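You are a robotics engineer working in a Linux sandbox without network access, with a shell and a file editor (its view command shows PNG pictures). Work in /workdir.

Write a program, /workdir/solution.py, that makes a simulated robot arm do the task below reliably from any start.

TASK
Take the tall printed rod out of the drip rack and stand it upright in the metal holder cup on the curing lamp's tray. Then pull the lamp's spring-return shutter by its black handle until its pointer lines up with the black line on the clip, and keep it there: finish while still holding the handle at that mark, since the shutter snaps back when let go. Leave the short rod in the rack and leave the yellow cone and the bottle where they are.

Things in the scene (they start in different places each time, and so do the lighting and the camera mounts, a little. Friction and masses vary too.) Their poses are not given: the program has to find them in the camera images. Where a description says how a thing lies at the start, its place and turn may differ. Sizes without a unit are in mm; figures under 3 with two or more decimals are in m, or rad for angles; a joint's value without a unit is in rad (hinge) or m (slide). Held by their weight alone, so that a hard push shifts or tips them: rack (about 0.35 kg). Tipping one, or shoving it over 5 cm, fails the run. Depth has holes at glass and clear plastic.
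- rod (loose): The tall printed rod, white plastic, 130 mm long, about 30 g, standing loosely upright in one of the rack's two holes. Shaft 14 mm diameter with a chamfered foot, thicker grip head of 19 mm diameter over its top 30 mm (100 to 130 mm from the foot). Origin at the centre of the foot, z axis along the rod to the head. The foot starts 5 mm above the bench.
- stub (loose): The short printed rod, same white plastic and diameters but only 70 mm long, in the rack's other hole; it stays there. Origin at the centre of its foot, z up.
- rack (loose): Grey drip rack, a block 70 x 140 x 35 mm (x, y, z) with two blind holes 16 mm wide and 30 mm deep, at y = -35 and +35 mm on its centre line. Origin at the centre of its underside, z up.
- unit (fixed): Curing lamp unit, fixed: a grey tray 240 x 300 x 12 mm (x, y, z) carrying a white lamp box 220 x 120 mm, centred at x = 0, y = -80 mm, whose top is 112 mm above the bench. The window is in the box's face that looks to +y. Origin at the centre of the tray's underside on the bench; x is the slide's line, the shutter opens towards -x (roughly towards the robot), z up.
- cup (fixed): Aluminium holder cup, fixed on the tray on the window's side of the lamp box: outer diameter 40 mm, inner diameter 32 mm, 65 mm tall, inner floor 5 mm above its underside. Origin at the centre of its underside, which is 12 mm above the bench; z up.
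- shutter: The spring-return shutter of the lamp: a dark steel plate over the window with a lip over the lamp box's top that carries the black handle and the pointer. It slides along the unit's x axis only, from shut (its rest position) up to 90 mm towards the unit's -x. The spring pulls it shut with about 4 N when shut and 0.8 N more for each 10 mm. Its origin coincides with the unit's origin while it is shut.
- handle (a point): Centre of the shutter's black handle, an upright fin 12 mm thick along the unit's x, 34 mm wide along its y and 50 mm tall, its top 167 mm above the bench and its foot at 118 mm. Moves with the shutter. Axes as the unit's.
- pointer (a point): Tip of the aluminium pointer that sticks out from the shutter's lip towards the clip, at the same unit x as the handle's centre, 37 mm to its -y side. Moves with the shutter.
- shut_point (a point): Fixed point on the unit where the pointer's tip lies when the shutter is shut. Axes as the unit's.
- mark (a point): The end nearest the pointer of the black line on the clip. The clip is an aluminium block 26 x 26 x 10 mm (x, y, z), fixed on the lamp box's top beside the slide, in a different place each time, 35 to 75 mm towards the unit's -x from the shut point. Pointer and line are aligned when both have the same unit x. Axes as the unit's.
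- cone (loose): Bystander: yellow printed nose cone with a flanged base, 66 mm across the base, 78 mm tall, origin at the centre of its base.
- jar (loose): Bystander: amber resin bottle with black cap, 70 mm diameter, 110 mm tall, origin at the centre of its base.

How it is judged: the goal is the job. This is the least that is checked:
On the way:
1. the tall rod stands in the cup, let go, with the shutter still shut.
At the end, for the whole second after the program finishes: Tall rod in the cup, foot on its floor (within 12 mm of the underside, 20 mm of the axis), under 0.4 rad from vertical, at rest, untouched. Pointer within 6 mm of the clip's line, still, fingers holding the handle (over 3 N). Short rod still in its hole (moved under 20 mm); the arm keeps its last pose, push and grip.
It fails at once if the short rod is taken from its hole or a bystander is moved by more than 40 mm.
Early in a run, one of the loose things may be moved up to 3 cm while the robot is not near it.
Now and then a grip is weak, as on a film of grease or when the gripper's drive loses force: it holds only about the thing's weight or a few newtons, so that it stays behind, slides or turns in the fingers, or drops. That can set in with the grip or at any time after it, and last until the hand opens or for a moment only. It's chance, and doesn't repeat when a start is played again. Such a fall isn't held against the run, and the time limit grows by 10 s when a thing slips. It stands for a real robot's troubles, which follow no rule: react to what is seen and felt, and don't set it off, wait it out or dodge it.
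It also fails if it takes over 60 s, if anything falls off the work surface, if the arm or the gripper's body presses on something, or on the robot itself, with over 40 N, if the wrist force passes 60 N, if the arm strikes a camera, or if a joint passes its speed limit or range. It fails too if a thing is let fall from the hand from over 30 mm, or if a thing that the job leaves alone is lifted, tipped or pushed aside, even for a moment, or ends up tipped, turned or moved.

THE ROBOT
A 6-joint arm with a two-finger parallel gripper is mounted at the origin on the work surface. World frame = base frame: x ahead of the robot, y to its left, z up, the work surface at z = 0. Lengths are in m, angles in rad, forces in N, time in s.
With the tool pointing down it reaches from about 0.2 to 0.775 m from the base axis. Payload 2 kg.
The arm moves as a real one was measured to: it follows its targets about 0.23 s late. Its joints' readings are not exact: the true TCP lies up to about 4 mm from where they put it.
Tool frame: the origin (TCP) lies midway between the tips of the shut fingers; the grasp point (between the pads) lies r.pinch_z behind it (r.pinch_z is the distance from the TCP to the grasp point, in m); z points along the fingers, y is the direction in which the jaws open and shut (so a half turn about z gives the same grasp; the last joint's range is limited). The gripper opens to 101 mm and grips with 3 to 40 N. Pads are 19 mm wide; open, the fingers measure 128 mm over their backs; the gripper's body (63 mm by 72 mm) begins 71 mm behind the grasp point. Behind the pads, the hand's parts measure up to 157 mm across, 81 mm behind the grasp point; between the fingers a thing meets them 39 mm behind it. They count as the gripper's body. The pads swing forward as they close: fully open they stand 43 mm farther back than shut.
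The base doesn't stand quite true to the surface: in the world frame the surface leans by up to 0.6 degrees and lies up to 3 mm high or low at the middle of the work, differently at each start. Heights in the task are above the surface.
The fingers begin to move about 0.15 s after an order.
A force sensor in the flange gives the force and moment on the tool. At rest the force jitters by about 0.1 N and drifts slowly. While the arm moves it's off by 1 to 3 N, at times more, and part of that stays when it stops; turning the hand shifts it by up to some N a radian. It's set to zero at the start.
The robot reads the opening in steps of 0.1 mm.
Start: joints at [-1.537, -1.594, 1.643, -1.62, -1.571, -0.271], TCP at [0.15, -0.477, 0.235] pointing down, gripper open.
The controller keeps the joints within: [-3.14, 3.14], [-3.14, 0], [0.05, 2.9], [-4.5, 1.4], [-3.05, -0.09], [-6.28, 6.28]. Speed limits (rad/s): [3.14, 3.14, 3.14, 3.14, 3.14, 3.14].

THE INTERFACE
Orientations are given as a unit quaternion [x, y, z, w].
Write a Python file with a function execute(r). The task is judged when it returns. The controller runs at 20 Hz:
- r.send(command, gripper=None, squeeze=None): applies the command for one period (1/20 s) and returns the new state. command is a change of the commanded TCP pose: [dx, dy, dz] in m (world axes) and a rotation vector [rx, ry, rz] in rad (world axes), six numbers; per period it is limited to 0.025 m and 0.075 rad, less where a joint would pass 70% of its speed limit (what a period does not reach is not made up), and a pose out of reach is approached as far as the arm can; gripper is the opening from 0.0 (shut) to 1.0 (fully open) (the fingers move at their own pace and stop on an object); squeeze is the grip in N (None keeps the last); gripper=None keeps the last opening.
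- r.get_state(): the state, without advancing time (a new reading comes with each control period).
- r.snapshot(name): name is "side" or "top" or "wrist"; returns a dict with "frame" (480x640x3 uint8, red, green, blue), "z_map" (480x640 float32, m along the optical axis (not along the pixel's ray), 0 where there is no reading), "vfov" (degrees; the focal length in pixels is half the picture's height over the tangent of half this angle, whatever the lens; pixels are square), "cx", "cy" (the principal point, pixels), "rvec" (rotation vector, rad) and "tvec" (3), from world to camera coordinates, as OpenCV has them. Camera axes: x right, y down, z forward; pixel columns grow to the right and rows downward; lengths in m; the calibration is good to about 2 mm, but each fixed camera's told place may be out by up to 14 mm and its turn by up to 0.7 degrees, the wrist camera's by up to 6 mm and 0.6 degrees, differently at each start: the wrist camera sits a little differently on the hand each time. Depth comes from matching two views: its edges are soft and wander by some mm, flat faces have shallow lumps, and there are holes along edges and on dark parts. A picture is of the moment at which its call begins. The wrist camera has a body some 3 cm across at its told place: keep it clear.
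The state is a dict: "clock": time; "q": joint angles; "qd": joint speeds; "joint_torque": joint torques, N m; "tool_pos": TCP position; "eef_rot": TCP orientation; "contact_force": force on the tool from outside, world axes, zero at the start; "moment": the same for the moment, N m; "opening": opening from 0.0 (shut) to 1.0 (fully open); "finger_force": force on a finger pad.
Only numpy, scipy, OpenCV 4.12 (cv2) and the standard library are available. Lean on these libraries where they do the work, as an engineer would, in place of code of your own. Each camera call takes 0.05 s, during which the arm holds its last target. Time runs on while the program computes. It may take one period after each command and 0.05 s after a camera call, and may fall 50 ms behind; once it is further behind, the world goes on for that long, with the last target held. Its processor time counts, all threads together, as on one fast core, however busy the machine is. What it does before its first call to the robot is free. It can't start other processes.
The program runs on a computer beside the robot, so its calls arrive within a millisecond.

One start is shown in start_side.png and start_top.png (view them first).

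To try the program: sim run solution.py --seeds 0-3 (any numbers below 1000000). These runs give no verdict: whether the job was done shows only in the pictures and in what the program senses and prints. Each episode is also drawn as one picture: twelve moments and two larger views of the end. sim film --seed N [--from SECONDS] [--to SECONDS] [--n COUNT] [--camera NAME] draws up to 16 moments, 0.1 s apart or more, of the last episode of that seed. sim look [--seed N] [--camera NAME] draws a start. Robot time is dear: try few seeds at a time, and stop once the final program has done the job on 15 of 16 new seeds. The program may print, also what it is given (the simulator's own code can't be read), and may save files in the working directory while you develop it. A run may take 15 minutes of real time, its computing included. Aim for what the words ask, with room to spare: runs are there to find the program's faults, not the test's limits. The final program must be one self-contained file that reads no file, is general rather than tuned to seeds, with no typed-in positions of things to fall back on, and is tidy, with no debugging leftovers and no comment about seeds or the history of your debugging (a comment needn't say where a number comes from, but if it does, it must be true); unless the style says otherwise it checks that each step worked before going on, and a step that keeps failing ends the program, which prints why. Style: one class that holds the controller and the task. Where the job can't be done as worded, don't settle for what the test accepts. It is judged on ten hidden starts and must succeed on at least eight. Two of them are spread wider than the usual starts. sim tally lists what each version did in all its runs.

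View /workdir/start_side.png

View /workdir/start_top.png

```bash
cd /workdir; ls -la; sim --help; sim run --help; sim film --help; sim look --help; nproc; python3 -V
```

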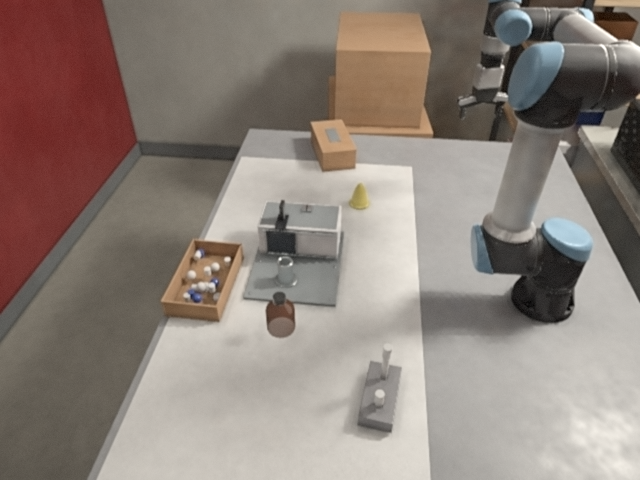

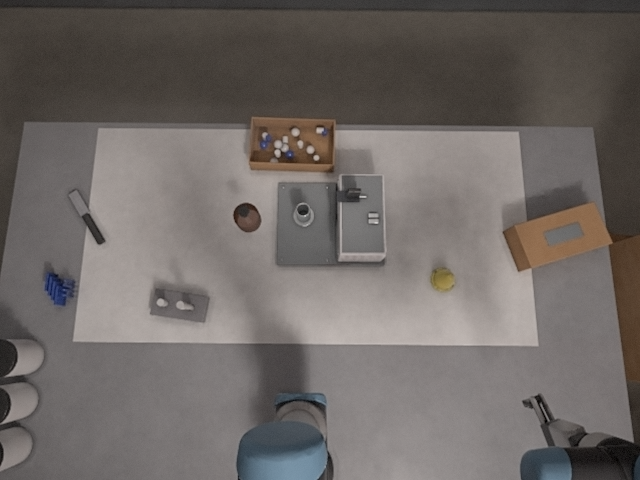

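```text
total 724
drwxr-xr-x  3 agent agent   4096 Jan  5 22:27 .
drwxr-xr-x 23 root  root    4096 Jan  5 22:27 ..
drwxr-xr-x  2 agent agent   4096 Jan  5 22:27 pics
-rw-r--r--  1 agent agent 366110 Jan  1  1970 start_side.png
-rw-r--r--  1 agent agent 356719 Jan  1  1970 start_top.png
usage: sim [-h] {run,look,film,tally} ...

positional arguments:
  {run,look,film,tally}

options:
  -h, --help            show this help message and exit
usage: sim run [-h] [--seeds SEEDS] [--film] program

positional arguments:
  program

options:
  -h, --help     show this help message and exit
  --seeds SEEDS
  --film
usage: sim film [-h] [--seed SEED] [--from START] [--to STOP] [--n N]
                [--camera CAMERA]

options:
  -h, --help       show this help message and exit
  --seed SEED
  --from START
  --to STOP
  --n N
  --camera CAMERA
usage: sim look [-h] [--seed SEED] [--camera CAMERA]

options:
  -h, --help       show this help message and exit
  --seed SEED
  --camera CAMERA
4
Python 3.13.15
```

```bash
cd /workdir; mkdir -p data; cat > grab.py <<'E'
import numpy as np, pickle, time, os
def execute(r):
    d={n:r.snapshot(n) for n in ("side","top","wrist")}
    d['state']=r.get_state()
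    print(d['state'], r.pinch_z, [a for a in dir(r) if not a.startswith('_')])
    for n in ("side","top","wrist"):
        print(n,{k:v for k,v in d[n].items() if k not in('frame','z_map')})
    fn='data/g_%d.pkl'%(time.time()*1000)
    print(fn)
    pickle.dump(d,open(fn,'wb'))
E
time sim run grab.py --seeds 0-7; ls data pics
```

```text
seed 0: ran (1.45 s)
  peaks (forces smoothed over 0.04 s; joint_speed as a share of its limit): {'wrist_N': 0.03, 'joint_speed': 0.0}
  printed:
    {'clock': 0.15, 'q': array([-1.537296, -1.5939  ,  1.6434  , -1.6203  , -1.5708  , -0.271296]), 'qd': array([-3.70982099e-04, -3.07034764e-05,  1.17475262e-03,  6.21359607e-04,
           -7.08974151e-04,  5.80602302e-04]), 'joint_torque': array([-1.01012598e-02, -2.10094225e+01, -2.25213869e+01, -2.42033758e+00,
            1.35769842e-02, -3.40612488e-02]), 'tool_pos': array([ 0.15005778, -0.47694445,  0.23499387]), 'eef_rot': array([ 8.06256441e-01, -5.91566186e-01, -3.08091987e-07,  2.57901089e-06]), 'contact_force': array([-0.02746371,  0.12347756, -0.11187017]), 'moment': array([ 0.00119942, -0.00709579,  0.00282036]), 'finger_force': 0.0, 'opening': 1.0003174603174603} 0.015 ['Unreachable', 'get_state', 'pinch_z', 'send', 'snapshot']
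    side {'vfov': 50.7394493063618, 'cx': 315.50018722992206, 'cy': 239.2195529145398, 'rvec': array([ 0.17345378, -2.80689738,  1.33257541]), 'tvec': array([0.56526374, 0.16062161, 1.2679568 ])}
    top {'vfov': 56.52242692294575, 'cx': 316.15123006069143, 'cy': 239.92225970702265, 'rvec': array([ 2.06665   , -2.13085948,  0.2340228 ]), 'tvec': array([-0.03983064,  0.59356522,  1.12070988])}
    wrist {'vfov': 67.23769828762569, 'cx': 330.52609640241195, 'cy': 238.39966887496328, 'rvec': array([-0.45488354,  2.9688822 ,  0.6606269 ]), 'tvec': array([-0.01544395,  0.36748645,  0.62442556])}
    data/g_1799188168610.pkl
seed 1: ran (1.45 s)
  peaks (forces smoothed over 0.04 s; joint_speed as a share of its limit): {'wrist_N': 0.02, 'joint_speed': 0.0}
  printed:
    {'clock': 0.15, 'q': array([-1.537296, -1.5939  ,  1.6434  , -1.6203  , -1.5708  , -0.271296]), 'qd': array([-5.98197790e-04,  2.00748810e-03, -6.28354243e-04, -4.47090203e-05,
           -8.64351138e-04, -1.67414198e-03]), 'joint_torque': array([ 1.54763358e-01, -2.12954185e+01, -2.24932157e+01, -2.49283452e+00,
            2.98708479e-02, -1.71233360e-03]), 'tool_pos': array([ 0.15005778, -0.47694445,  0.23499387]), 'eef_rot': array([ 8.06256441e-01, -5.91566186e-01, -3.08091987e-07,  2.57901089e-06]), 'contact_force': array([ 0.12128635, -0.0098742 ,  0.0026733 ]), 'moment': array([ 0.00793752, -0.00195947,  0.00684274]), 'finger_force': 0.0, 'opening': 1.0003174603174603} 0.015 ['Unreachable', 'get_state', 'pinch_z', 'send', 'snapshot']
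    side {'vfov': 50.7394493063618, 'cx': 315.50018722992206, 'cy': 239.2195529145398, 'rvec': array([ 0.1079272 , -2.79928737,  1.33284295]), 'tvec': array([0.56853753, 0.13531548, 1.29153228])}
    top {'vfov': 56.52242692294575, 'cx': 316.15123006069143, 'cy': 239.92225970702265, 'rvec': array([ 2.05459643, -2.13804096,  0.22884557]), 'tvec': array([-0.0092259 ,  0.57952831,  1.13832543])}
    wrist {'vfov': 67.23769828762569, 'cx': 330.52609640241195, 'cy': 238.39966887496328, 'rvec': array([-0.45488431,  2.96888202,  0.66062707]), 'tvec': array([-0.01545073,  0.36748619,  0.62442361])}
    data/g_1799188168647.pkl
seed 2: ran (1.45 s)
  peaks (forces smoothed over 0.04 s; joint_speed as a share of its limit): {'wrist_N': 0.03, 'joint_speed': 0.0}
  printed:
    {'clock': 0.15, 'q': array([-1.537296, -1.5939  ,  1.6434  , -1.6203  , -1.5708  , -0.271308]), 'qd': array([-0.00137482,  0.00080978,  0.00121347, -0.00079949,  0.00143351,
           -0.00049786]), 'joint_torque': array([ -0.16731008, -20.9164603 , -22.4561278 ,  -2.42696954,
            -0.04818695,  -0.03298332]), 'tool_pos': array([ 0.15005778, -0.47694445,  0.23499387]), 'eef_rot': array([ 8.06259990e-01, -5.91561348e-01, -3.08107461e-07,  2.57900905e-06]), 'contact_force': array([-0.08720225,  0.01796862,  0.0639676 ]), 'moment': array([0.00068191, 0.0103487 , 0.00135382]), 'finger_force': 0.0, 'opening': 1.0003174603174603} 0.015 ['Unreachable', 'get_state', 'pinch_z', 'send', 'snapshot']
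    side {'vfov': 50.7394493063618, 'cx': 315.50018722992206, 'cy': 239.2195529145398, 'rvec': array([ 0.1639554 , -2.79204201,  1.30590821]), 'tvec': array([0.59338763, 0.15332809, 1.29692105])}
    top {'vfov': 56.52242692294575, 'cx': 316.15123006069143, 'cy': 239.92225970702265, 'rvec': array([ 1.993932  , -2.19709766,  0.25451349]), 'tvec': array([0.00346494, 0.59942181, 1.14181168])}
    wrist {'vfov': 67.23769828762569, 'cx': 330.52609640241195, 'cy': 238.39966887496328, 'rvec': array([-0.45488421,  2.96888208,  0.66062716]), 'tvec': array([-0.01546063,  0.3674914 ,  0.62442389])}
    data/g_1799188168598.pkl
seed 3: ran (1.45 s)
  peaks (forces smoothed over 0.04 s; joint_speed as a share of its limit): {'wrist_N': 0.02, 'joint_speed': 0.0}
  printed:
    {'clock': 0.15, 'q': array([-1.537296, -1.5939  ,  1.6434  , -1.6203  , -1.5708  , -0.271296]), 'qd': array([-0.00077018, -0.00068221,  0.00041524,  0.00102711,  0.00077065,
           -0.0003343 ]), 'joint_torque': array([ -0.23394054, -21.1113178 , -22.55956999,  -2.34686384,
             0.02451382,   0.05542933]), 'tool_pos': array([ 0.15005778, -0.47694445,  0.23499387]), 'eef_rot': array([ 8.06256441e-01, -5.91566186e-01, -3.08091987e-07,  2.57901089e-06]), 'contact_force': array([ 0.06129019, -0.08432172, -0.15007929]), 'moment': array([ 0.00292735,  0.00607673, -0.00541132]), 'finger_force': 0.0, 'opening': 1.0003174603174603} 0.015 ['Unreachable', 'get_state', 'pinch_z', 'send', 'snapshot']
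    side {'vfov': 50.7394493063618, 'cx': 315.50018722992206, 'cy': 239.2195529145398, 'rvec': array([ 0.14246933, -2.76347096,  1.37816278]), 'tvec': array([0.55448717, 0.17141318, 1.28282549])}
    top {'vfov': 56.52242692294575, 'cx': 316.15123006069143, 'cy': 239.92225970702265, 'rvec': array([ 2.20422396, -2.01282963,  0.22401543]), 'tvec': array([-0.08701027,  0.56287116,  1.15288166])}
    wrist {'vfov': 67.23769828762569, 'cx': 330.52609640241195, 'cy': 238.39966887496328, 'rvec': array([-0.45488427,  2.96888208,  0.66062691]), 'tvec': array([-0.01544891,  0.36748654,  0.6244243 ])}
    data/g_1799188168554.pkl
seed 4: ran (1.45 s)
  peaks (forces smoothed over 0.04 s; joint_speed as a share of its limit): {'wrist_N': 0.03, 'joint_speed': 0.0}
  printed:
    {'clock': 0.15, 'q': array([-1.537296, -1.5939  ,  1.6434  , -1.6203  , -1.5708  , -0.271296]), 'qd': array([-1.33623782e-05, -8.07172653e-04, -1.14206939e-03,  1.22841688e-03,
           -5.93756392e-04, -6.34877389e-04]), 'joint_torque': array([  0.15736266, -21.39289047, -22.4819292 ,  -2.43946579,
             0.07834705,  -0.06401693]), 'tool_pos': array([ 0.15005778, -0.47694445,  0.23499387]), 'eef_rot': array([ 8.06256441e-01, -5.91566186e-01, -3.08091987e-07,  2.57901089e-06]), 'contact_force': array([ 0.12165902, -0.0400203 ,  0.17832885]), 'moment': array([-0.00606072, -0.00141658, -0.00062931]), 'finger_force': 0.0, 'opening': 1.0003174603174603} 0.015 ['Unreachable', 'get_state', 'pinch_z', 'send', 'snapshot']
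    side {'vfov': 50.7394493063618, 'cx': 315.50018722992206, 'cy': 239.2195529145398, 'rvec': array([ 0.10713701, -2.82881192,  1.32655747]), 'tvec': array([0.54995276, 0.15566281, 1.29311989])}
    top {'vfov': 56.52242692294575, 'cx': 316.15123006069143, 'cy': 239.92225970702265, 'rvec': array([ 2.17615294, -2.01575599,  0.23734648]), 'tvec': array([-0.07965677,  0.57720334,  1.139772  ])}
    wrist {'vfov': 67.23769828762569, 'cx': 330.52609640241195, 'cy': 238.39966887496328, 'rvec': array([-0.45488395,  2.9688821 ,  0.66062737]), 'tvec': array([-0.0154502 ,  0.36748496,  0.62442316])}
    data/g_1799188171312.pkl
seed 5: ran (1.45 s)
  peaks (forces smoothed over 0.04 s; joint_speed as a share of its limit): {'wrist_N': 0.02, 'joint_speed': 0.0}
  printed:
    {'clock': 0.15, 'q': array([-1.537296, -1.5939  ,  1.6434  , -1.6203  , -1.5708  , -0.271296]), 'qd': array([-0.00032193,  0.00093506,  0.00169294,  0.00198433, -0.00081951,
           -0.00083305]), 'joint_torque': array([-1.29282102e-01, -2.09409469e+01, -2.25629341e+01, -2.39009575e+00,
            5.57733123e-03, -6.40697524e-02]), 'tool_pos': array([ 0.15005778, -0.47694445,  0.23499387]), 'eef_rot': array([ 8.06256441e-01, -5.91566186e-01, -3.08091987e-07,  2.57901089e-06]), 'contact_force': array([-0.19552531, -0.21508506,  0.09613529]), 'moment': array([-0.00050653, -0.00341374,  0.00324439]), 'finger_force': 0.0, 'opening': 1.0003174603174603} 0.015 ['Unreachable', 'get_state', 'pinch_z', 'send', 'snapshot']
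    side {'vfov': 50.7394493063618, 'cx': 315.50018722992206, 'cy': 239.2195529145398, 'rvec': array([ 0.11306811, -2.77992871,  1.32211421]), 'tvec': array([0.56741551, 0.15201552, 1.28288614])}
    top {'vfov': 56.52242692294575, 'cx': 316.15123006069143, 'cy': 239.92225970702265, 'rvec': array([ 1.9876777 , -2.21089778,  0.23827428]), 'tvec': array([0.00631426, 0.57966495, 1.12538612])}
    wrist {'vfov': 67.23769828762569, 'cx': 330.52609640241195, 'cy': 238.39966887496328, 'rvec': array([-0.45488414,  2.96888218,  0.66062694]), 'tvec': array([-0.01545626,  0.36749145,  0.62442496])}
    data/g_1799188171221.pkl
seed 6: ran (1.45 s)
  peaks (forces smoothed over 0.04 s; joint_speed as a share of its limit): {'wrist_N': 0.02, 'joint_speed': 0.0}
  printed:
    {'clock': 0.15, 'q': array([-1.537296, -1.5939  ,  1.6434  , -1.6203  , -1.5708  , -0.271296]), 'qd': array([-4.96052923e-05,  2.43565626e-03, -1.01613128e-03,  2.42578477e-05,
            2.14366581e-04, -9.99094594e-04]), 'joint_torque': array([ 9.89256853e-02, -2.10013200e+01, -2.24652247e+01, -2.44573156e+00,
            8.05985367e-03,  6.59893870e-02]), 'tool_pos': array([ 0.15005778, -0.47694445,  0.23499387]), 'eef_rot': array([ 8.06256441e-01, -5.91566186e-01, -3.08091987e-07,  2.57901089e-06]), 'contact_force': array([ 0.13181674,  0.04569568, -0.19117311]), 'moment': array([-0.00066009, -0.00258964, -0.00147711]), 'finger_force': 0.0, 'opening': 1.0003174603174603} 0.015 ['Unreachable', 'get_state', 'pinch_z', 'send', 'snapshot']
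    side {'vfov': 50.7394493063618, 'cx': 315.50018722992206, 'cy': 239.2195529145398, 'rvec': array([ 0.14511309, -2.80242512,  1.36170683]), 'tvec': array([0.55226827, 0.18207592, 1.29218497])}
    top {'vfov': 56.52242692294575, 'cx': 316.15123006069143, 'cy': 239.92225970702265, 'rvec': array([ 2.14414782, -2.08468363,  0.22635353]), 'tvec': array([-0.07635919,  0.58958169,  1.14172996])}
    wrist {'vfov': 67.23769828762569, 'cx': 330.52609640241195, 'cy': 238.39966887496328, 'rvec': array([-0.45488387,  2.96888222,  0.66062658]), 'tvec': array([-0.01544979,  0.36748581,  0.62442358])}
    data/g_1799188171520.pkl
seed 7: ran (1.45 s)
  peaks (forces smoothed over 0.04 s; joint_speed as a share of its limit): {'wrist_N': 0.03, 'joint_speed': 0.0}
  printed:
    {'clock': 0.15, 'q': array([-1.537296, -1.5939  ,  1.6434  , -1.6203  , -1.5708  , -0.271296]), 'qd': array([ 0.00092442, -0.00084384,  0.00099082,  0.00024013, -0.00038111,
           -0.00122328]), 'joint_torque': array([-2.16786228e-01, -2.09305201e+01, -2.25548201e+01, -2.49437976e+00,
            1.34556057e-02, -5.30593134e-02]), 'tool_pos': array([ 0.15005778, -0.47694445,  0.23499387]), 'eef_rot': array([ 8.06256441e-01, -5.91566186e-01, -3.08091987e-07,  2.57901089e-06]), 'contact_force': array([-0.08568007, -0.09605021, -0.24993607]), 'moment': array([0.00201333, 0.0054609 , 0.00904854]), 'finger_force': 0.0, 'opening': 1.0003174603174603} 0.015 ['Unreachable', 'get_state', 'pinch_z', 'send', 'snapshot']
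    side {'vfov': 50.7394493063618, 'cx': 315.50018722992206, 'cy': 239.2195529145398, 'rvec': array([ 0.107574  , -2.79911199,  1.28013424]), 'tvec': array([0.56339491, 0.1175668 , 1.28153303])}
    top {'vfov': 56.52242692294575, 'cx': 316.15123006069143, 'cy': 239.92225970702265, 'rvec': array([ 2.18777365, -1.9685868 ,  0.25159099]), 'tvec': array([-0.093482  ,  0.57567786,  1.11445658])}
    wrist {'vfov': 67.23769828762569, 'cx': 330.52609640241195, 'cy': 238.39966887496328, 'rvec': array([-0.45488391,  2.96888219,  0.66062708]), 'tvec': array([-0.01545464,  0.36748214,  0.62442022])}
    data/g_1799188171528.pkl
8 run
data:
g_1799188168554.pkl
g_1799188168598.pkl
g_1799188168610.pkl
g_1799188168647.pkl
g_1799188171221.pkl
g_1799188171312.pkl
g_1799188171520.pkl
g_1799188171528.pkl

pics:

real	0m5.846s
user	0m0.019s
sys	0m0.005s
```

```bash
cd /workdir; cat > util.py <<'E'
import numpy as np, cv2, pickle, glob
from scipy.spatial.transform import Rotation as Rot
def cloud(s):
    f=240/np.tan(np.radians(s['vfov'])/2)
    v,u=np.mgrid[:480,:640]; z=s['z_map']
    P=np.stack([(u-s['cx'])/f*z,(v-s['cy'])/f*z,z],-1)
    R=cv2.Rodrigues(s['rvec'])[0]
    return (P-s['tvec'])@R, z>0
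def hv(s,lo=-.02,hi=.18):
    P,ok=cloud(s)
    im=cv2.applyColorMap(np.clip((P[...,2]-lo)/(hi-lo)*255,0,255).astype(np.uint8),cv2.COLORMAP_TURBO); im[~ok]=0
    return im
E
cat > v.py <<'E'
from util import *
D=[pickle.load(open(f,'rb')) for f in sorted(glob.glob('data/g_*'))]
for n in('top','side'):
  sl=(slice(100,370),slice(60,580)) if n=='top' else (slice(130,470),slice(100,500))
  rows=[np.hstack([d[n]['frame'][...,::-1][sl],hv(d[n])[sl]]) for d in D]
  cv2.imwrite(f'pics/{n}.png',np.hstack([np.vstack(rows[:4]),np.vstack(rows[4:])]))
d=D[0]
cv2.imwrite('pics/w.png',np.hstack([d['wrist']['frame'][...,::-1],hv(d['wrist'],-.02,.4)]))
for n in('top','side','wrist'):
  R=cv2.Rodrigues(d[n]['rvec'])[0]; print(n,-R.T@d[n]['tvec'])
T=Rot.from_quat(d['state']['eef_rot']).as_matrix()
print(T.T@R.T, T.T@(-R.T@d[n]['tvec']-d['state']['tool_pos']), T)
E
python3 v.py
```

View /workdir/pics/top.png

View /workdir/pics/side.png

View /workdir/pics/w.png

```text
top [ 0.31507327 -0.04615894  1.24584471]
side [0.45142903 0.97435783 0.91066919]
wrist [ 0.16442475 -0.57475859  0.40964351]
[[-6.25966538e-04 -9.05613552e-01 -4.24103411e-01]
 [ 9.99999704e-01 -7.56163748e-04  1.38706229e-04]
 [-4.46305865e-04 -4.24103199e-01  9.05613757e-01]] [ 0.09761766  0.01564994 -0.17464933] [[ 3.00098896e-01 -9.53908094e-01 -3.54811357e-06]
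 [-9.53908094e-01 -3.00098896e-01 -3.79417469e-06]
 [ 2.55450898e-06  4.52320189e-06 -1.00000000e+00]]
```

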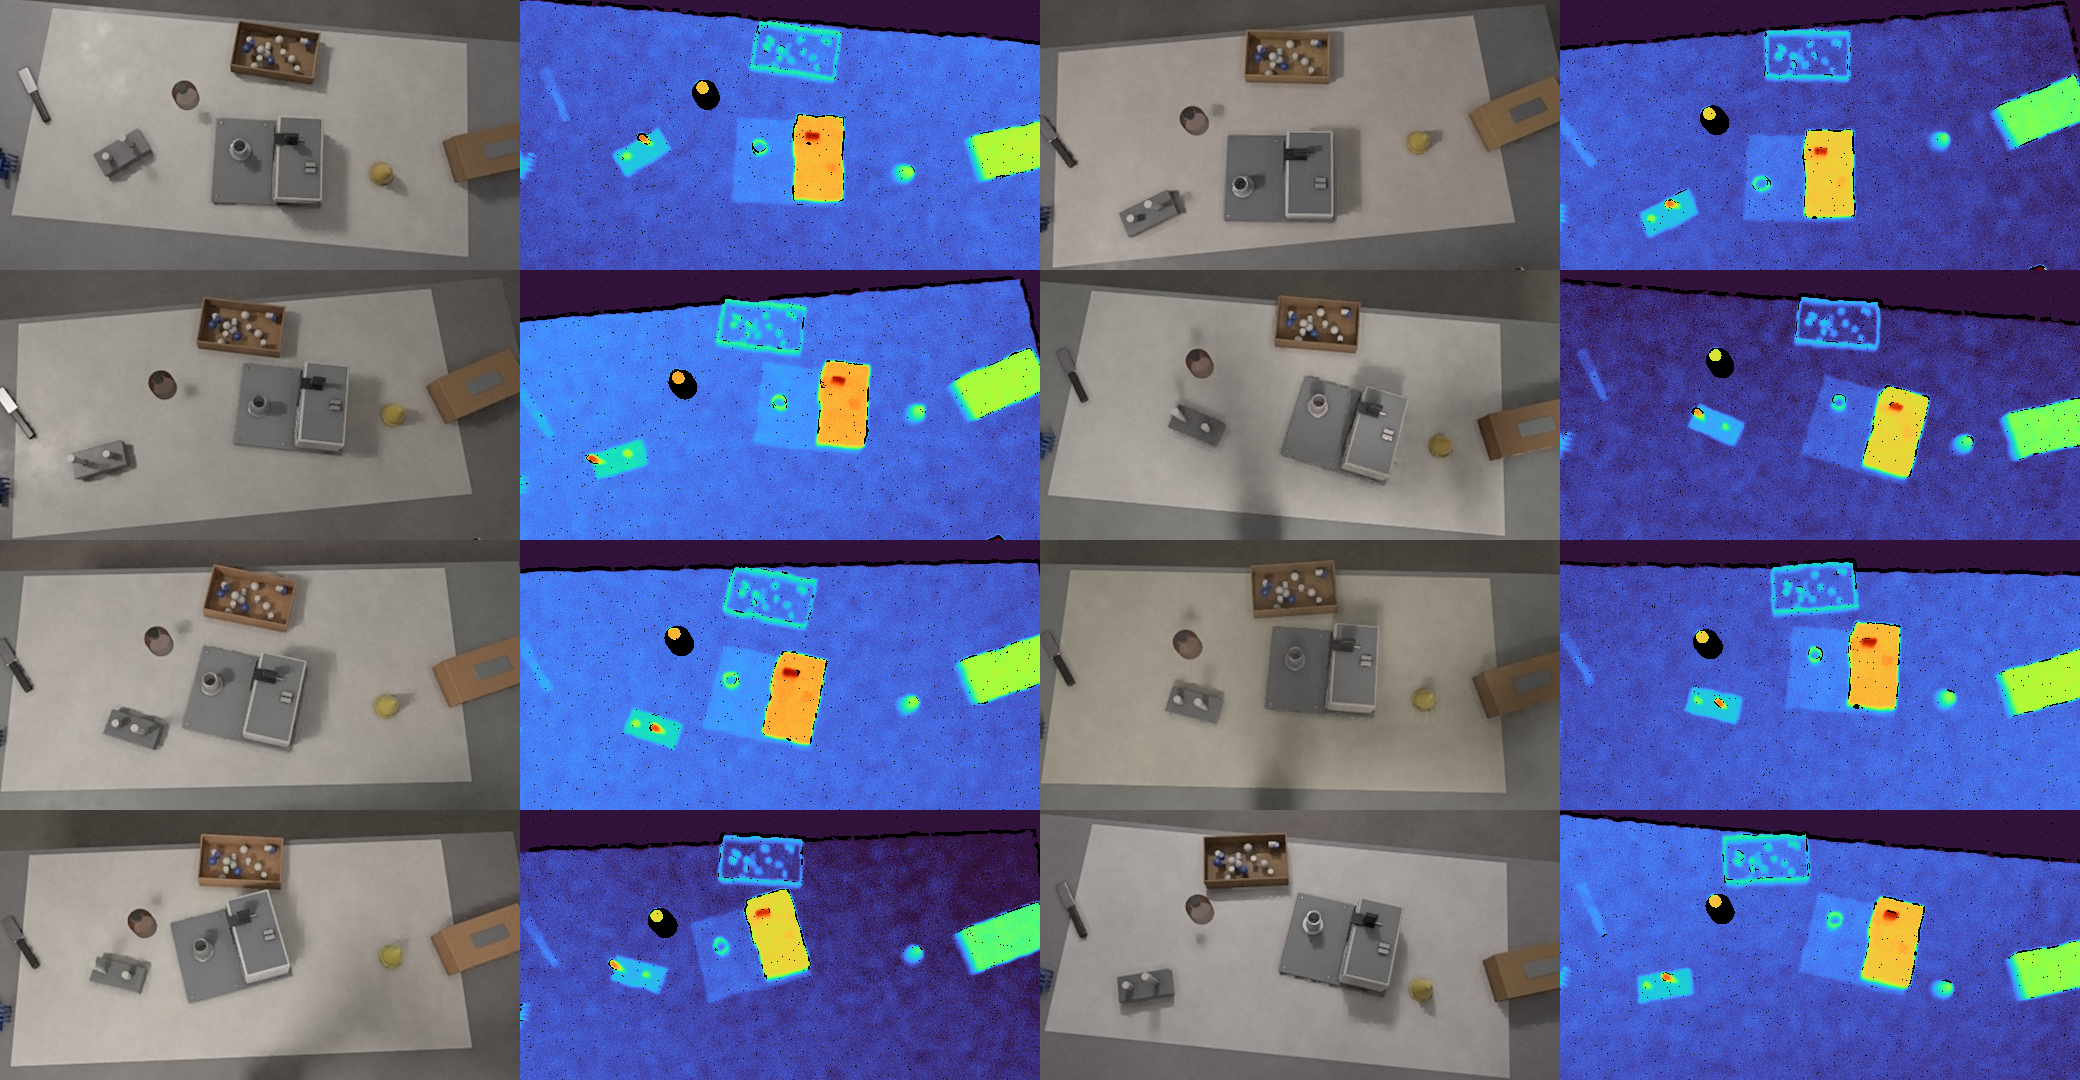

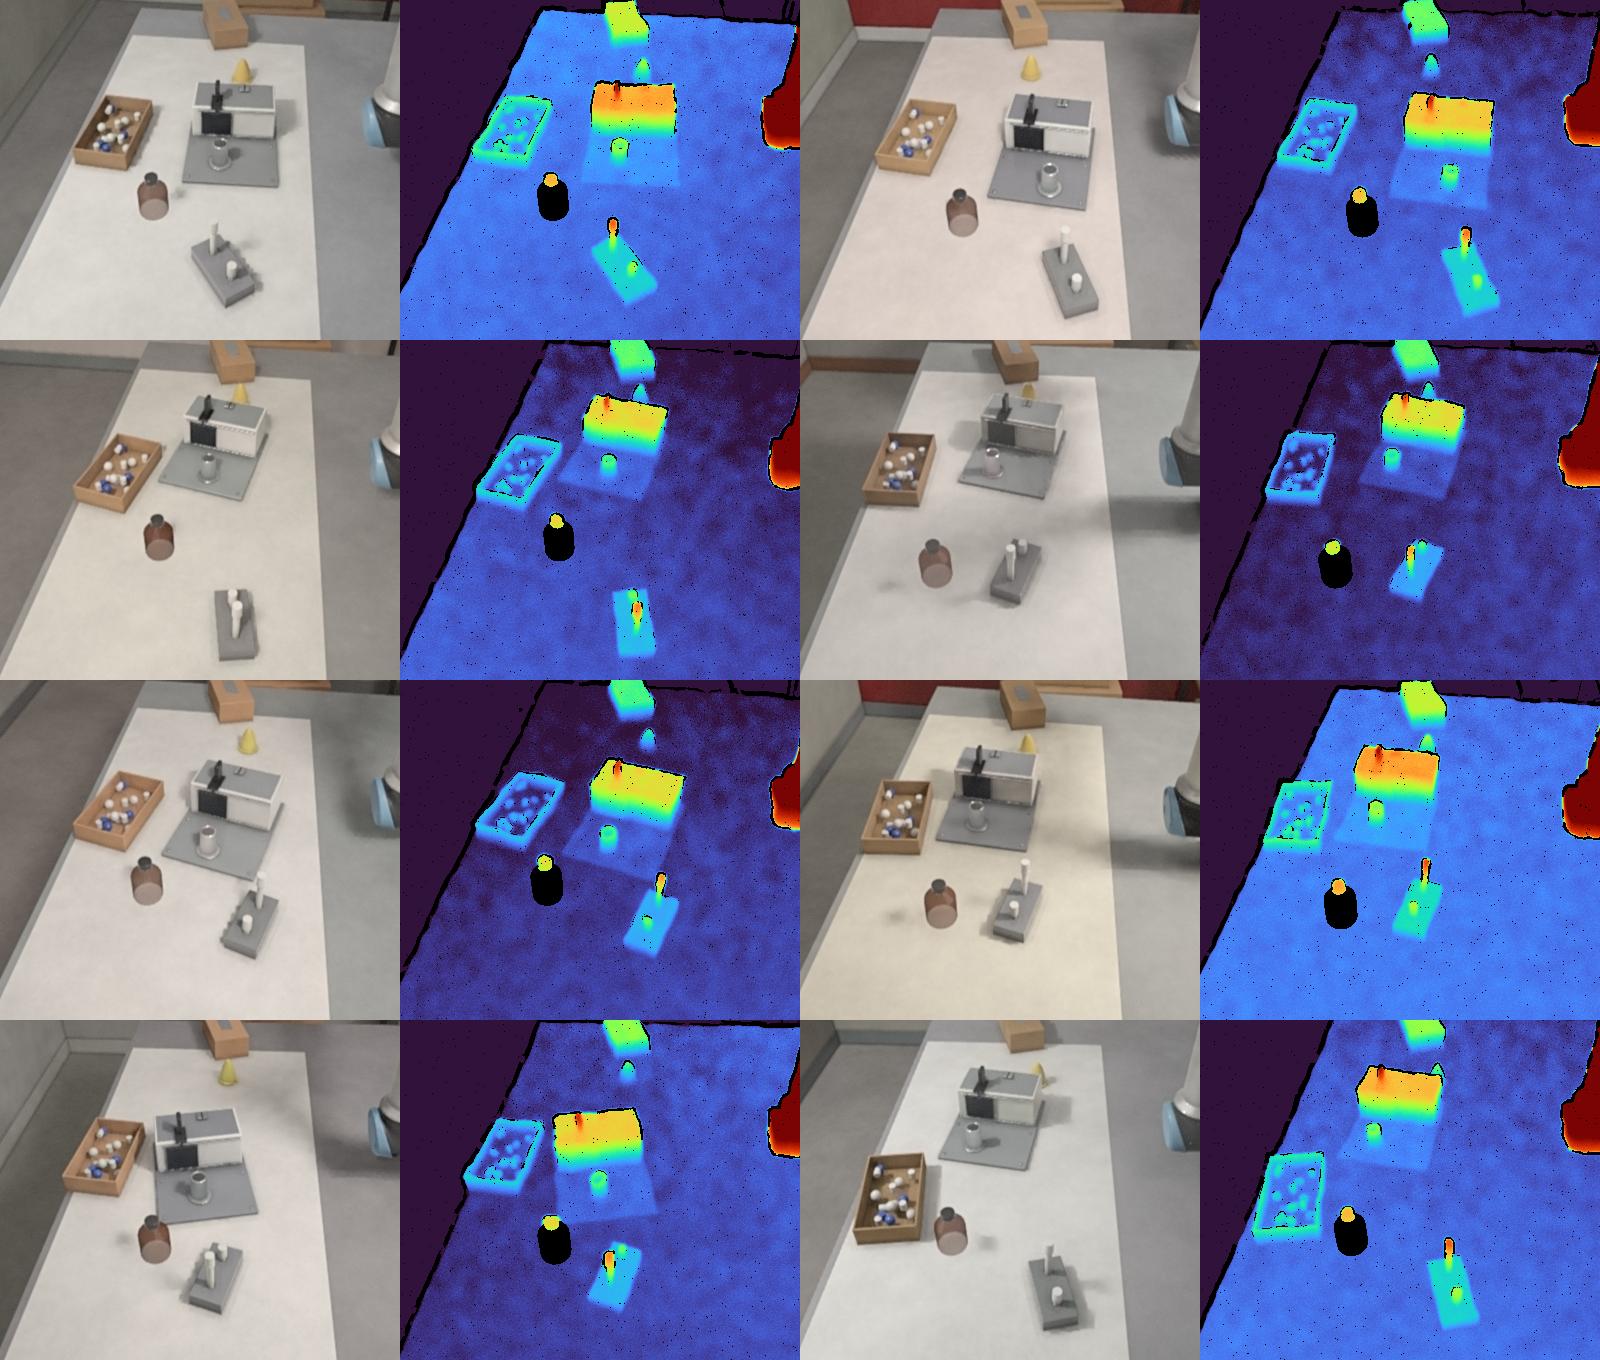

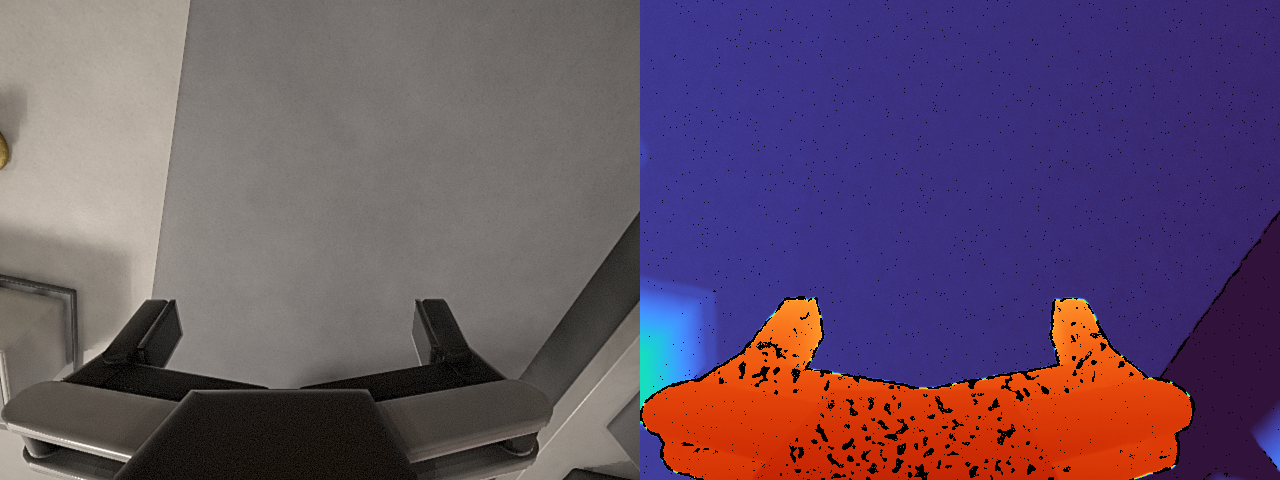

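```bash
cd /workdir; cat > proto.py <<'E'
import numpy as np, cv2, pickle, time
from scipy.spatial.transform import Rotation as Rot
from scipy import ndimage as ndi
def cloud(s):
    f=240/np.tan(np.radians(s['vfov'])/2)
    v,u=np.mgrid[:480,:640]; z=s['z_map']
    P=np.stack([(u-s['cx'])/f*z,(v-s['cy'])/f*z,z],-1)
    R=cv2.Rodrigues(s['rvec'])[0]
    return (P-s['tvec'])@R, z>0
def survey(s):
    P,ok=cloud(s)
    ok&=(P[...,0]>.2)&(P[...,0]<.85)&(abs(P[...,1])<.6)
    Q=P[ok&(abs(P[...,2])<.04)][::7]; A=np.c_[Q[:,:2],np.ones(len(Q))]; k=np.ones(len(Q),bool)
    for t in(.015,.008,.005,.004):
        c=np.linalg.lstsq(A[k],Q[k,2],rcond=None)[0]; k=abs(A@c-Q[:,2])<t
    h=P[...,2]-P[...,:2]@c[:2]-c[2]
    L,n=ndi.label(ok&(h>.1)&(h<.2)); o={}
    for i in range(1,n+1):
        m=L==i
        if m.sum()<8: continue
        cc,wh,a=cv2.minAreaRect(P[m][:,:2].astype(np.float32))
        print(m.sum(),np.round(cc,3),np.round(wh,3),round(a,1),h[m].max().round(3),s['frame'][m].mean().round())
        if m.sum()>2500:
            a=np.radians(a+(90 if wh[0]<wh[1] else 0)); a=(a+np.pi/2)%np.pi-np.pi/2
            o['yaw']=a;o['box']=np.array(cc);o['handle']=P[m&(h>.15)][:,:2].mean(0)
        elif h[m].max()>.125 and m.sum()<200: o['rod']=P[m&(h>.12)][:,:2].mean(0)
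    a=o['yaw'];R=np.array([[np.cos(a),-np.sin(a)],[np.sin(a),np.cos(a)]]);U=(P[...,:2]-o['box'])@R
    m=ok&(abs(U[...,0])<.12)&(U[...,1]>.085)&(U[...,1]<.23)&(h>.05)
    o['cup']=P[m][:,:2].mean(0)
    print(o,'handle',(o['handle']-o['box'])@R,'cup',(o['cup']-o['box'])@R)
    return o
def down(yaw): # yaw of tool x
    c,s=np.cos(yaw),np.sin(yaw)
    return Rot.from_matrix(np.array([[c,s,0],[s,-c,0],[0,0,-1]]))
def execute(r):
    st=r.get_state(); cp=st['tool_pos'].copy(); cr=Rot.from_quat(st['eef_rot']); D={}; log=[]
    def send(c,**k):
        s=r.send(c,**k); log.append((s,cp.copy())); return s
    def move(p,R,v=.4,**k):
        nonlocal cp,cr
        d=np.array(p)-cp; w=(R*cr.inv()).as_rotvec()
        n=int(max(np.linalg.norm(d)/v*1.57,np.linalg.norm(w)/1.2*1.57,.5)*20)+1
        for ds in np.diff((1-np.cos(np.linspace(0,np.pi,n+1)))/2):
            cp=cp+d*ds; send(np.r_[d,w]*ds,**k)
        cr=R
        wait(10)
        print('err',r.get_state()['tool_pos']-cp,r.get_state()['contact_force'],r.get_state()['q'].round(2))
    def wait(n,**k):
        for _ in range(n): send(np.zeros(6),**k)
    def snap(n,c='wrist'):
        st=r.get_state();D[n]=r.snapshot(c);D[n]['state']=st; return D[n]
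    o=survey(snap('top','top'))
    snap('open')
    for g in(.7,.45,.19,0):
        wait(20,gripper=g);snap('g%.2f'%g)
    R=down(o['yaw']-np.pi/2)
    move([*o['handle'],.22],R,gripper=.45);snap('handle')
    move([*o['handle'],.185],R);snap('handle2')
    move([*o['cup'],.2],R);snap('cup')
    move([*o['cup'],.13],R);snap('cup2')
    move([*o['cup'],.2],R)
    move([*o['rod'],.19],R);s=snap('rod')
    P,ok=cloud(s);m=ok&(np.linalg.norm(P[...,:2]-o['rod'],axis=-1)<.05)&(P[...,2]>.11)&(P[...,2]<.15)
    z=np.percentile(P[m][:,2],90);m&=P[...,2]>z-.004;p=P[m].mean(0);print(p)
    move([*p[:2],.19],down(o['yaw']));snap('rod90')
    move([*p[:2],.19],R);snap('rodc')
    move([*p[:2],.105],R,.15);snap('pre')
    wait(20,gripper=0,squeeze=20);snap('grip')
    move([*p[:2],.24],R,.15);snap('lift')
    move([*o['cup'],.24],R);snap('over');snap('overside','side')
    move([*o['cup'],.195],R);snap('over2')
    D['log']=log
    fn='data/p_%d.pkl'%(time.time()*1000);print(fn)
    pickle.dump(D,open(fn,'wb'))
if __name__=='__main__':
    import glob
    for f in sorted(glob.glob('data/g_*')): survey(pickle.load(open(f,'rb'))['top'])
E
python3 proto.py; sim run proto.py --seeds 0-2; ls pics
```

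```text
120 [0.682 0.174] [0.032 0.031] 84.8 0.114 69.0
3776 [ 0.523 -0.148] [0.217 0.126] 3.5 0.171 97.0
49 [0.528 0.306] [0.016 0.016] 20.7 0.134 142.0
8 [ 0.206 -0.018] [0.015 0.   ] 83.0 0.199 100.0
18 [ 0.204 -0.042] [0.024 0.003] 82.4 0.199 75.0
{'yaw': np.float64(0.061577061447837256), 'box': array([ 0.52347982, -0.1476776 ]), 'handle': array([ 0.56621237, -0.12362525]), 'rod': array([ 0.20317873, -0.04421318]), 'cup': array([0.54735082, 0.00743385])} handle [0.0441317  0.02137708] cup [0.03337103 0.1533485 ]
3560 [ 0.591 -0.231] [0.125 0.222] 79.2 0.168 95.0
117 [0.701 0.199] [0.031 0.031] 29.0 0.115 48.0
52 [0.505 0.422] [0.029 0.013] 44.1 0.137 141.0
38 [ 0.211 -0.036] [0.029 0.008] 50.2 0.2 66.0
26 [0.208 0.052] [0.007 0.026] 25.2 0.199 113.0
{'yaw': np.float64(-0.18859481522921495), 'box': array([ 0.5905723 , -0.23110896]), 'handle': array([ 0.63843646, -0.21787126]), 'rod': array([0.20791435, 0.05584112]), 'cup': array([ 0.62043508, -0.06429179])} handle [0.04453368 0.02197649] cup [-0.00194141  0.16945792]
106 [0.715 0.207] [0.027 0.031] 13.0 0.112 55.0
3849 [ 0.539 -0.103] [0.124 0.223] 78.2 0.169 111.0
59 [0.467 0.244] [0.024 0.016] 69.6 0.137 160.0
49 [ 0.212 -0.035] [0.032 0.011] 47.8 0.2 75.0
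32 [0.209 0.048] [0.009 0.025] 27.5 0.199 118.0
{'yaw': np.float64(-0.20665477584547798), 'box': array([ 0.53903162, -0.10254533]), 'handle': array([ 0.58753152, -0.09246196]), 'rod': array([0.20820052, 0.05127295]), 'cup': array([0.59832139, 0.06459957])} handle [0.04539897 0.01982037] cup [0.02373228 0.17575401]
3512 [ 0.62  -0.035] [0.221 0.125] 14.8 0.172 115.0
109 [0.68  0.284] [0.032 0.029] 0.8 0.113 59.0
52 [0.547 0.389] [0.03  0.013] 51.8 0.137 158.0
{'yaw': np.float64(0.25857631373463796), 'box': array([ 0.61989623, -0.03536551]), 'handle': array([ 0.65978622, -0.00140179]), 'rod': array([0.5444316 , 0.38312996]), 'cup': array([0.60215234, 0.12020541])} handle [0.04724852 0.02263455] cup [0.02262618 0.15493615]
112 [0.67  0.218] [0.03 0.03] 22.9 0.111 53.0
3836 [ 0.482 -0.077] [0.124 0.217] 85.4 0.167 94.0
55 [0.444 0.325] [0.024 0.015] 84.7 0.139 143.0
26 [ 0.202 -0.025] [0.033 0.004] 89.0 0.2 70.0
9 [0.205 0.023] [0.004 0.016] 15.2 0.182 96.0
20 [0.204 0.044] [0.003 0.029] 14.5 0.199 99.0
{'yaw': np.float64(-0.0796596755781227), 'box': array([ 0.4818913 , -0.07736386]), 'handle': array([ 0.5291332 , -0.06190862]), 'rod': array([0.20405256, 0.04583867]), 'cup': array([0.47836256, 0.10307868])} handle [0.04586223 0.01916553] cup [-0.01787635  0.17958953]
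105 [0.707 0.25 ] [0.032 0.03 ] 64.8 0.113 48.0
3683 [ 0.538 -0.246] [0.125 0.219] 77.4 0.168 114.0
50 [0.542 0.272] [0.019 0.016] 85.2 0.135 140.0
{'yaw': np.float64(-0.2200536719218853), 'box': array([ 0.53793871, -0.24641564]), 'handle': array([ 0.58679718, -0.23542561]), 'rod': array([0.54022592, 0.26915972]), 'cup': array([ 0.61195345, -0.09467507])} handle [0.04528135 0.02138995] cup [0.03910769 0.16423755]
3667 [ 0.63  -0.208] [0.125 0.223] 87.4 0.168 99.0
112 [0.689 0.246] [0.03  0.029] 84.9 0.113 64.0
44 [0.516 0.186] [0.027 0.011] 46.3 0.135 149.0
21 [ 0.201 -0.035] [0.02  0.002] 89.8 0.2 60.0
{'yaw': np.float64(-0.045853641858711214), 'box': array([ 0.62984204, -0.20768839]), 'handle': array([ 0.6733081 , -0.18969194]), 'rod': array([ 0.20091426, -0.03495193]), 'cup': array([ 0.66402288, -0.05363716])} handle [0.04259546 0.01996991] cup [0.02708357 0.15545608]
108 [0.679 0.248] [0.03  0.031] 18.5 0.113 65.0
3673 [ 0.622 -0.228] [0.126 0.222] 83.2 0.167 101.0
55 [0.462 0.337] [0.029 0.014] 82.6 0.137 138.0
10 [0.202 0.039] [0.001 0.017] 15.1 0.199 108.0
12 [ 0.205 -0.025] [0.002 0.017] 5.1 0.197 93.0
13 [ 0.203 -0.042] [0.012 0.002] 74.7 0.199 93.0
{'yaw': np.float64(-0.119153688753725), 'box': array([ 0.62162662, -0.22783145]), 'handle': array([ 0.67204134, -0.21208652]), 'rod': array([ 0.20318593, -0.04224199]), 'cup': array([ 0.67820474, -0.07130908])} handle [0.04818563 0.02162619] cup [0.03757084 0.16213811]
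seed 0: ran (28.15 s)
  peaks (forces smoothed over 0.04 s; joint_speed as a share of its limit): {'wrist_N': 1.22, 'joint_speed': 0.39}
  printed:
    116 [0.716 0.206] [0.031 0.03 ] 8.3 0.114 55.0
    3840 [ 0.538 -0.101] [0.124 0.219] 76.6 0.167 111.0
    56 [0.467 0.247] [0.028 0.015] 81.9 0.136 161.0
    51 [ 0.213 -0.03 ] [0.037 0.014] 54.9 0.2 73.0
    36 [0.208 0.041] [0.01  0.032] 10.8 0.2 119.0
    {'yaw': np.float64(-0.23468015210276327), 'box': array([ 0.53846449, -0.10097708]), 'handle': array([ 0.58612637, -0.09226   ]), 'rod': array([0.2088933 , 0.04731502]), 'cup': array([0.59825189, 0.06401019])} handle [0.04432841 0.01956104] cup [0.01978375 0.17436724]
    err [-2.26671664e-04 -2.03643124e-04  8.29160515e-07] [ 2.00953638 -0.91065864  0.00423891] [-0.38 -1.37  1.43 -1.64 -1.57  1.42]
    err [-9.25019292e-06  3.35260490e-06  2.22965073e-04] [ 2.52910807 -1.0420179   0.22849825] [-0.38 -1.36  1.51 -1.72 -1.57  1.42]
    err [-2.23474739e-05 -7.77031180e-04 -7.72745718e-05] [ 2.46842503 -1.39153057  0.05337248] [-0.12 -1.34  1.45 -1.68 -1.57  1.69]
    err [-6.51461117e-06 -2.31586234e-07  4.30723273e-04] [ 2.50541649 -0.88608672  0.5078529 ] [-0.12 -1.31  1.59 -1.85 -1.57  1.69]
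    err [ 3.12795509e-05 -4.71241890e-06 -4.42720212e-04] [ 2.19694299 -0.97939628 -0.45770044] [-0.12 -1.34  1.45 -1.68 -1.57  1.69]
    err [ 4.28173328e-04 -2.88347941e-05  5.69476310e-05] [ 2.44982223 -0.92583675 -0.21611464] [-0.45 -2.41  2.21 -1.37 -1.57  1.35]
    [0.18697803 0.08331763 0.14906895]
    err [ 1.12861484e-05 -2.41067509e-05 -1.36597858e-06] [-4.55244444 -1.91214174 -0.23975792] [-0.29 -2.45  2.22 -1.34 -1.57 -0.06]
    err [-1.85035597e-06 -2.65676773e-06 -7.09035445e-07] [ 2.60631002 -1.25841957 -0.32276366] [-0.29 -2.45  2.22 -1.34 -1.57  1.51]
    err [-4.5363961e-06  9.8376328e-08  2.5861210e-04] [ 2.17655905 -1.2673846   0.22176926] [-0.29 -2.49  2.44 -1.53 -1.57  1.51]
    err [ 1.52220839e-05 -5.89433698e-06 -1.68774895e-04] [ 2.10676875 -0.89538187 -0.38475871] [-0.29 -2.41  2.08 -1.24 -1.57  1.51]
    err [-4.10634261e-04  1.22655707e-05 -8.06113848e-06] [ 2.16058489 -1.12584448  0.13701194] [-0.12 -1.35  1.36 -1.58 -1.57  1.69]
    err [-7.58706650e-06 -1.04437155e-07  2.82334114e-04] [ 2.18265902 -1.47141128  0.02222564] [-0.12 -1.34  1.46 -1.69 -1.57  1.69]
    data/p_1799188441097.pkl
seed 1: ran (27.45 s)
  peaks (forces smoothed over 0.04 s; joint_speed as a share of its limit): {'wrist_N': 3.42, 'joint_speed': 0.37}
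  printed:
    3538 [ 0.62  -0.033] [0.223 0.125] 12.7 0.168 115.0
    110 [0.678 0.283] [0.029 0.032] 55.5 0.116 59.0
    50 [0.545 0.39 ] [0.029 0.013] 52.9 0.135 163.0
    {'yaw': np.float64(0.22159307890049162), 'box': array([ 0.62017286, -0.03331848]), 'handle': array([ 0.65976014, -0.00132844]), 'rod': array([0.54405794, 0.3852346 ]), 'cup': array([0.59920203, 0.11958947])} handle [0.04565022 0.02250719] cup [0.01314866 0.15377818]
    err [-1.81882986e-04 -1.79464576e-04 -2.32478010e-06] [-0.63397754 -0.37837607  0.06294627] [-0.21 -1.2   1.21 -1.59 -1.57  1.14]
    err [-5.26828339e-06  1.41639471e-06  2.16907462e-04] [-0.34037929  0.11997457  0.23595392] [-0.21 -1.19  1.3  -1.67 -1.57  1.14]
    err [ 4.37582078e-04 -7.29844218e-04 -5.87275810e-05] [ 0.03767449 -0.10737737  0.61870078] [-0.03 -1.32  1.42 -1.68 -1.57  1.32]
    err [-8.02362732e-06  8.88910260e-08  4.31461900e-04] [-0.1894658   0.25337885  0.45449308] [-0.02 -1.29  1.56 -1.85 -1.57  1.33]
    err [ 3.59009933e-05 -9.70248926e-07 -4.42044272e-04] [-0.18564335 -0.40453013 -0.19214284] [-0.02 -1.32  1.42 -1.68 -1.57  1.33]
    err [ 1.26208116e-04 -5.41946086e-04  8.16254221e-06] [ 0.16240959 -0.0910301   0.24386705] [ 0.41 -1.18  1.26 -1.65 -1.57  1.76]
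    [0.56048198 0.37360405 0.13707028]
    err [-1.15601366e-05  4.51961189e-06 -9.99356096e-08] [ 0.02874961  4.77379412 -0.01515925] [ 0.39 -1.16  1.24 -1.65 -1.57  0.17]
    err [-2.41955758e-06 -3.04309282e-07  2.56021548e-06] [0.09944667 0.27890718 0.1042263 ] [ 0.39 -1.16  1.24 -1.65 -1.57  1.74]
    err [-7.47077720e-06 -2.36690490e-06  2.32343317e-04] [-0.33728054  0.00603371 -0.17851809] [ 0.39 -1.13  1.4  -1.85 -1.57  1.74]
    err [ 1.41528251e-05  6.46279382e-06 -1.93133390e-04] [-0.23528327  0.0212881  -0.30529346] [ 0.39 -1.16  1.11 -1.52 -1.57  1.74]
    err [-7.20161475e-05  5.59764788e-04 -3.97600549e-05] [-0.00495469  0.31356996 -0.39492648] [-0.02 -1.32  1.33 -1.57 -1.57  1.33]
    err [-2.49483156e-05  4.50011772e-06  2.47948520e-04] [ 0.10778164 -0.18478967 -0.07182816] [-0.02 -1.32  1.43 -1.69 -1.57  1.33]
    data/p_1799188443077.pkl
seed 2: ran (28.25 s)
  peaks (forces smoothed over 0.04 s; joint_speed as a share of its limit): {'wrist_N': 1.21, 'joint_speed': 0.36}
  printed:
    3553 [ 0.59  -0.231] [0.124 0.221] 78.7 0.168 95.0
    119 [0.701 0.198] [0.031 0.03 ] 14.8 0.113 48.0
    55 [0.503 0.421] [0.026 0.013] 59.2 0.138 135.0
    37 [ 0.211 -0.038] [0.03 0.01] 50.0 0.199 67.0
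    19 [0.208 0.057] [0.007 0.016] 50.0 0.2 113.0
    {'yaw': np.float64(-0.19776261412375806), 'box': array([ 0.58956206, -0.23108374]), 'handle': array([ 0.6374956 , -0.21766713]), 'rod': array([0.20625308, 0.05743125]), 'cup': array([ 0.61865067, -0.06445749])} handle [0.0443632  0.02257289] cup [-0.00421643  0.16909369]
    err [-2.71033253e-04 -1.47756732e-04 -3.17035759e-06] [-0.36726611 -0.59035583  0.01925682] [-0.53 -1.16  1.16 -1.57 -1.57  1.24]
    err [-7.77056782e-06  5.56874904e-06  2.14665054e-04] [-0.14300285 -0.8715864   0.88363098] [-0.53 -1.16  1.25 -1.66 -1.57  1.24]
    err [ 1.40277378e-04 -7.42784435e-04 -5.11556773e-05] [-0.20604183 -1.20922502 -0.26734225] [-0.32 -1.29  1.39 -1.67 -1.57  1.45]
    err [-8.55014218e-06  1.78094219e-06  4.29746672e-04] [-0.60594457 -0.63899176  0.10688387] [-0.32 -1.26  1.53 -1.84 -1.57  1.45]
    err [ 2.93321375e-05 -1.08128810e-05 -4.42017745e-04] [-0.70738451 -1.0470577  -0.19633978] [-0.32 -1.29  1.39 -1.67 -1.57  1.45]
    err [ 3.85667430e-04 -1.23573572e-04  4.79195364e-05] [-3.19681309e-04 -8.43396828e-01 -1.95257779e-01] [-0.4  -2.41  2.21 -1.37 -1.57  1.36]
    [0.21822488 0.08620531 0.14764359]
    err [-1.02551310e-05 -1.87281186e-05  1.78017623e-06] [0.25454611 0.86760808 0.31331645] [-0.23 -2.34  2.2  -1.43 -1.57 -0.03]
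    err [-3.36579052e-06  1.01796523e-06  1.99298795e-06] [-0.61701517 -0.77904503 -0.19815761] [-0.23 -2.34  2.2  -1.43 -1.57  1.54]
    err [-5.17268431e-06 -9.30509751e-07  2.54990379e-04] [-0.50427701 -0.61823984  0.21764348] [-0.23 -2.35  2.42 -1.64 -1.57  1.54]
    err [ 2.47330129e-05 -7.98435806e-06 -1.66997168e-04] [-0.8871282  -0.63725953  0.30609948] [-0.23 -2.31  2.06 -1.32 -1.57  1.54]
    err [-3.79348224e-04  1.32727268e-04 -1.60167316e-05] [-0.89340727 -0.79951563  0.37575185] [-0.32 -1.3   1.29 -1.57 -1.57  1.45]
    err [-5.52465018e-06  7.75128609e-07  2.80630842e-04] [-0.63460442 -0.95825566  0.51743006] [-0.32 -1.29  1.4  -1.68 -1.57  1.45]
    data/p_1799188439771.pkl
seed 0 drawn, picture: /workdir/pics/film_11_0.png
seed 1 drawn, picture: /workdir/pics/film_11_1.png
seed 2 drawn, picture: /workdir/pics/film_11_2.png
3 run
film_11_0.png
film_11_1.png
film_11_2.png
side.png
top.png
w.png
```

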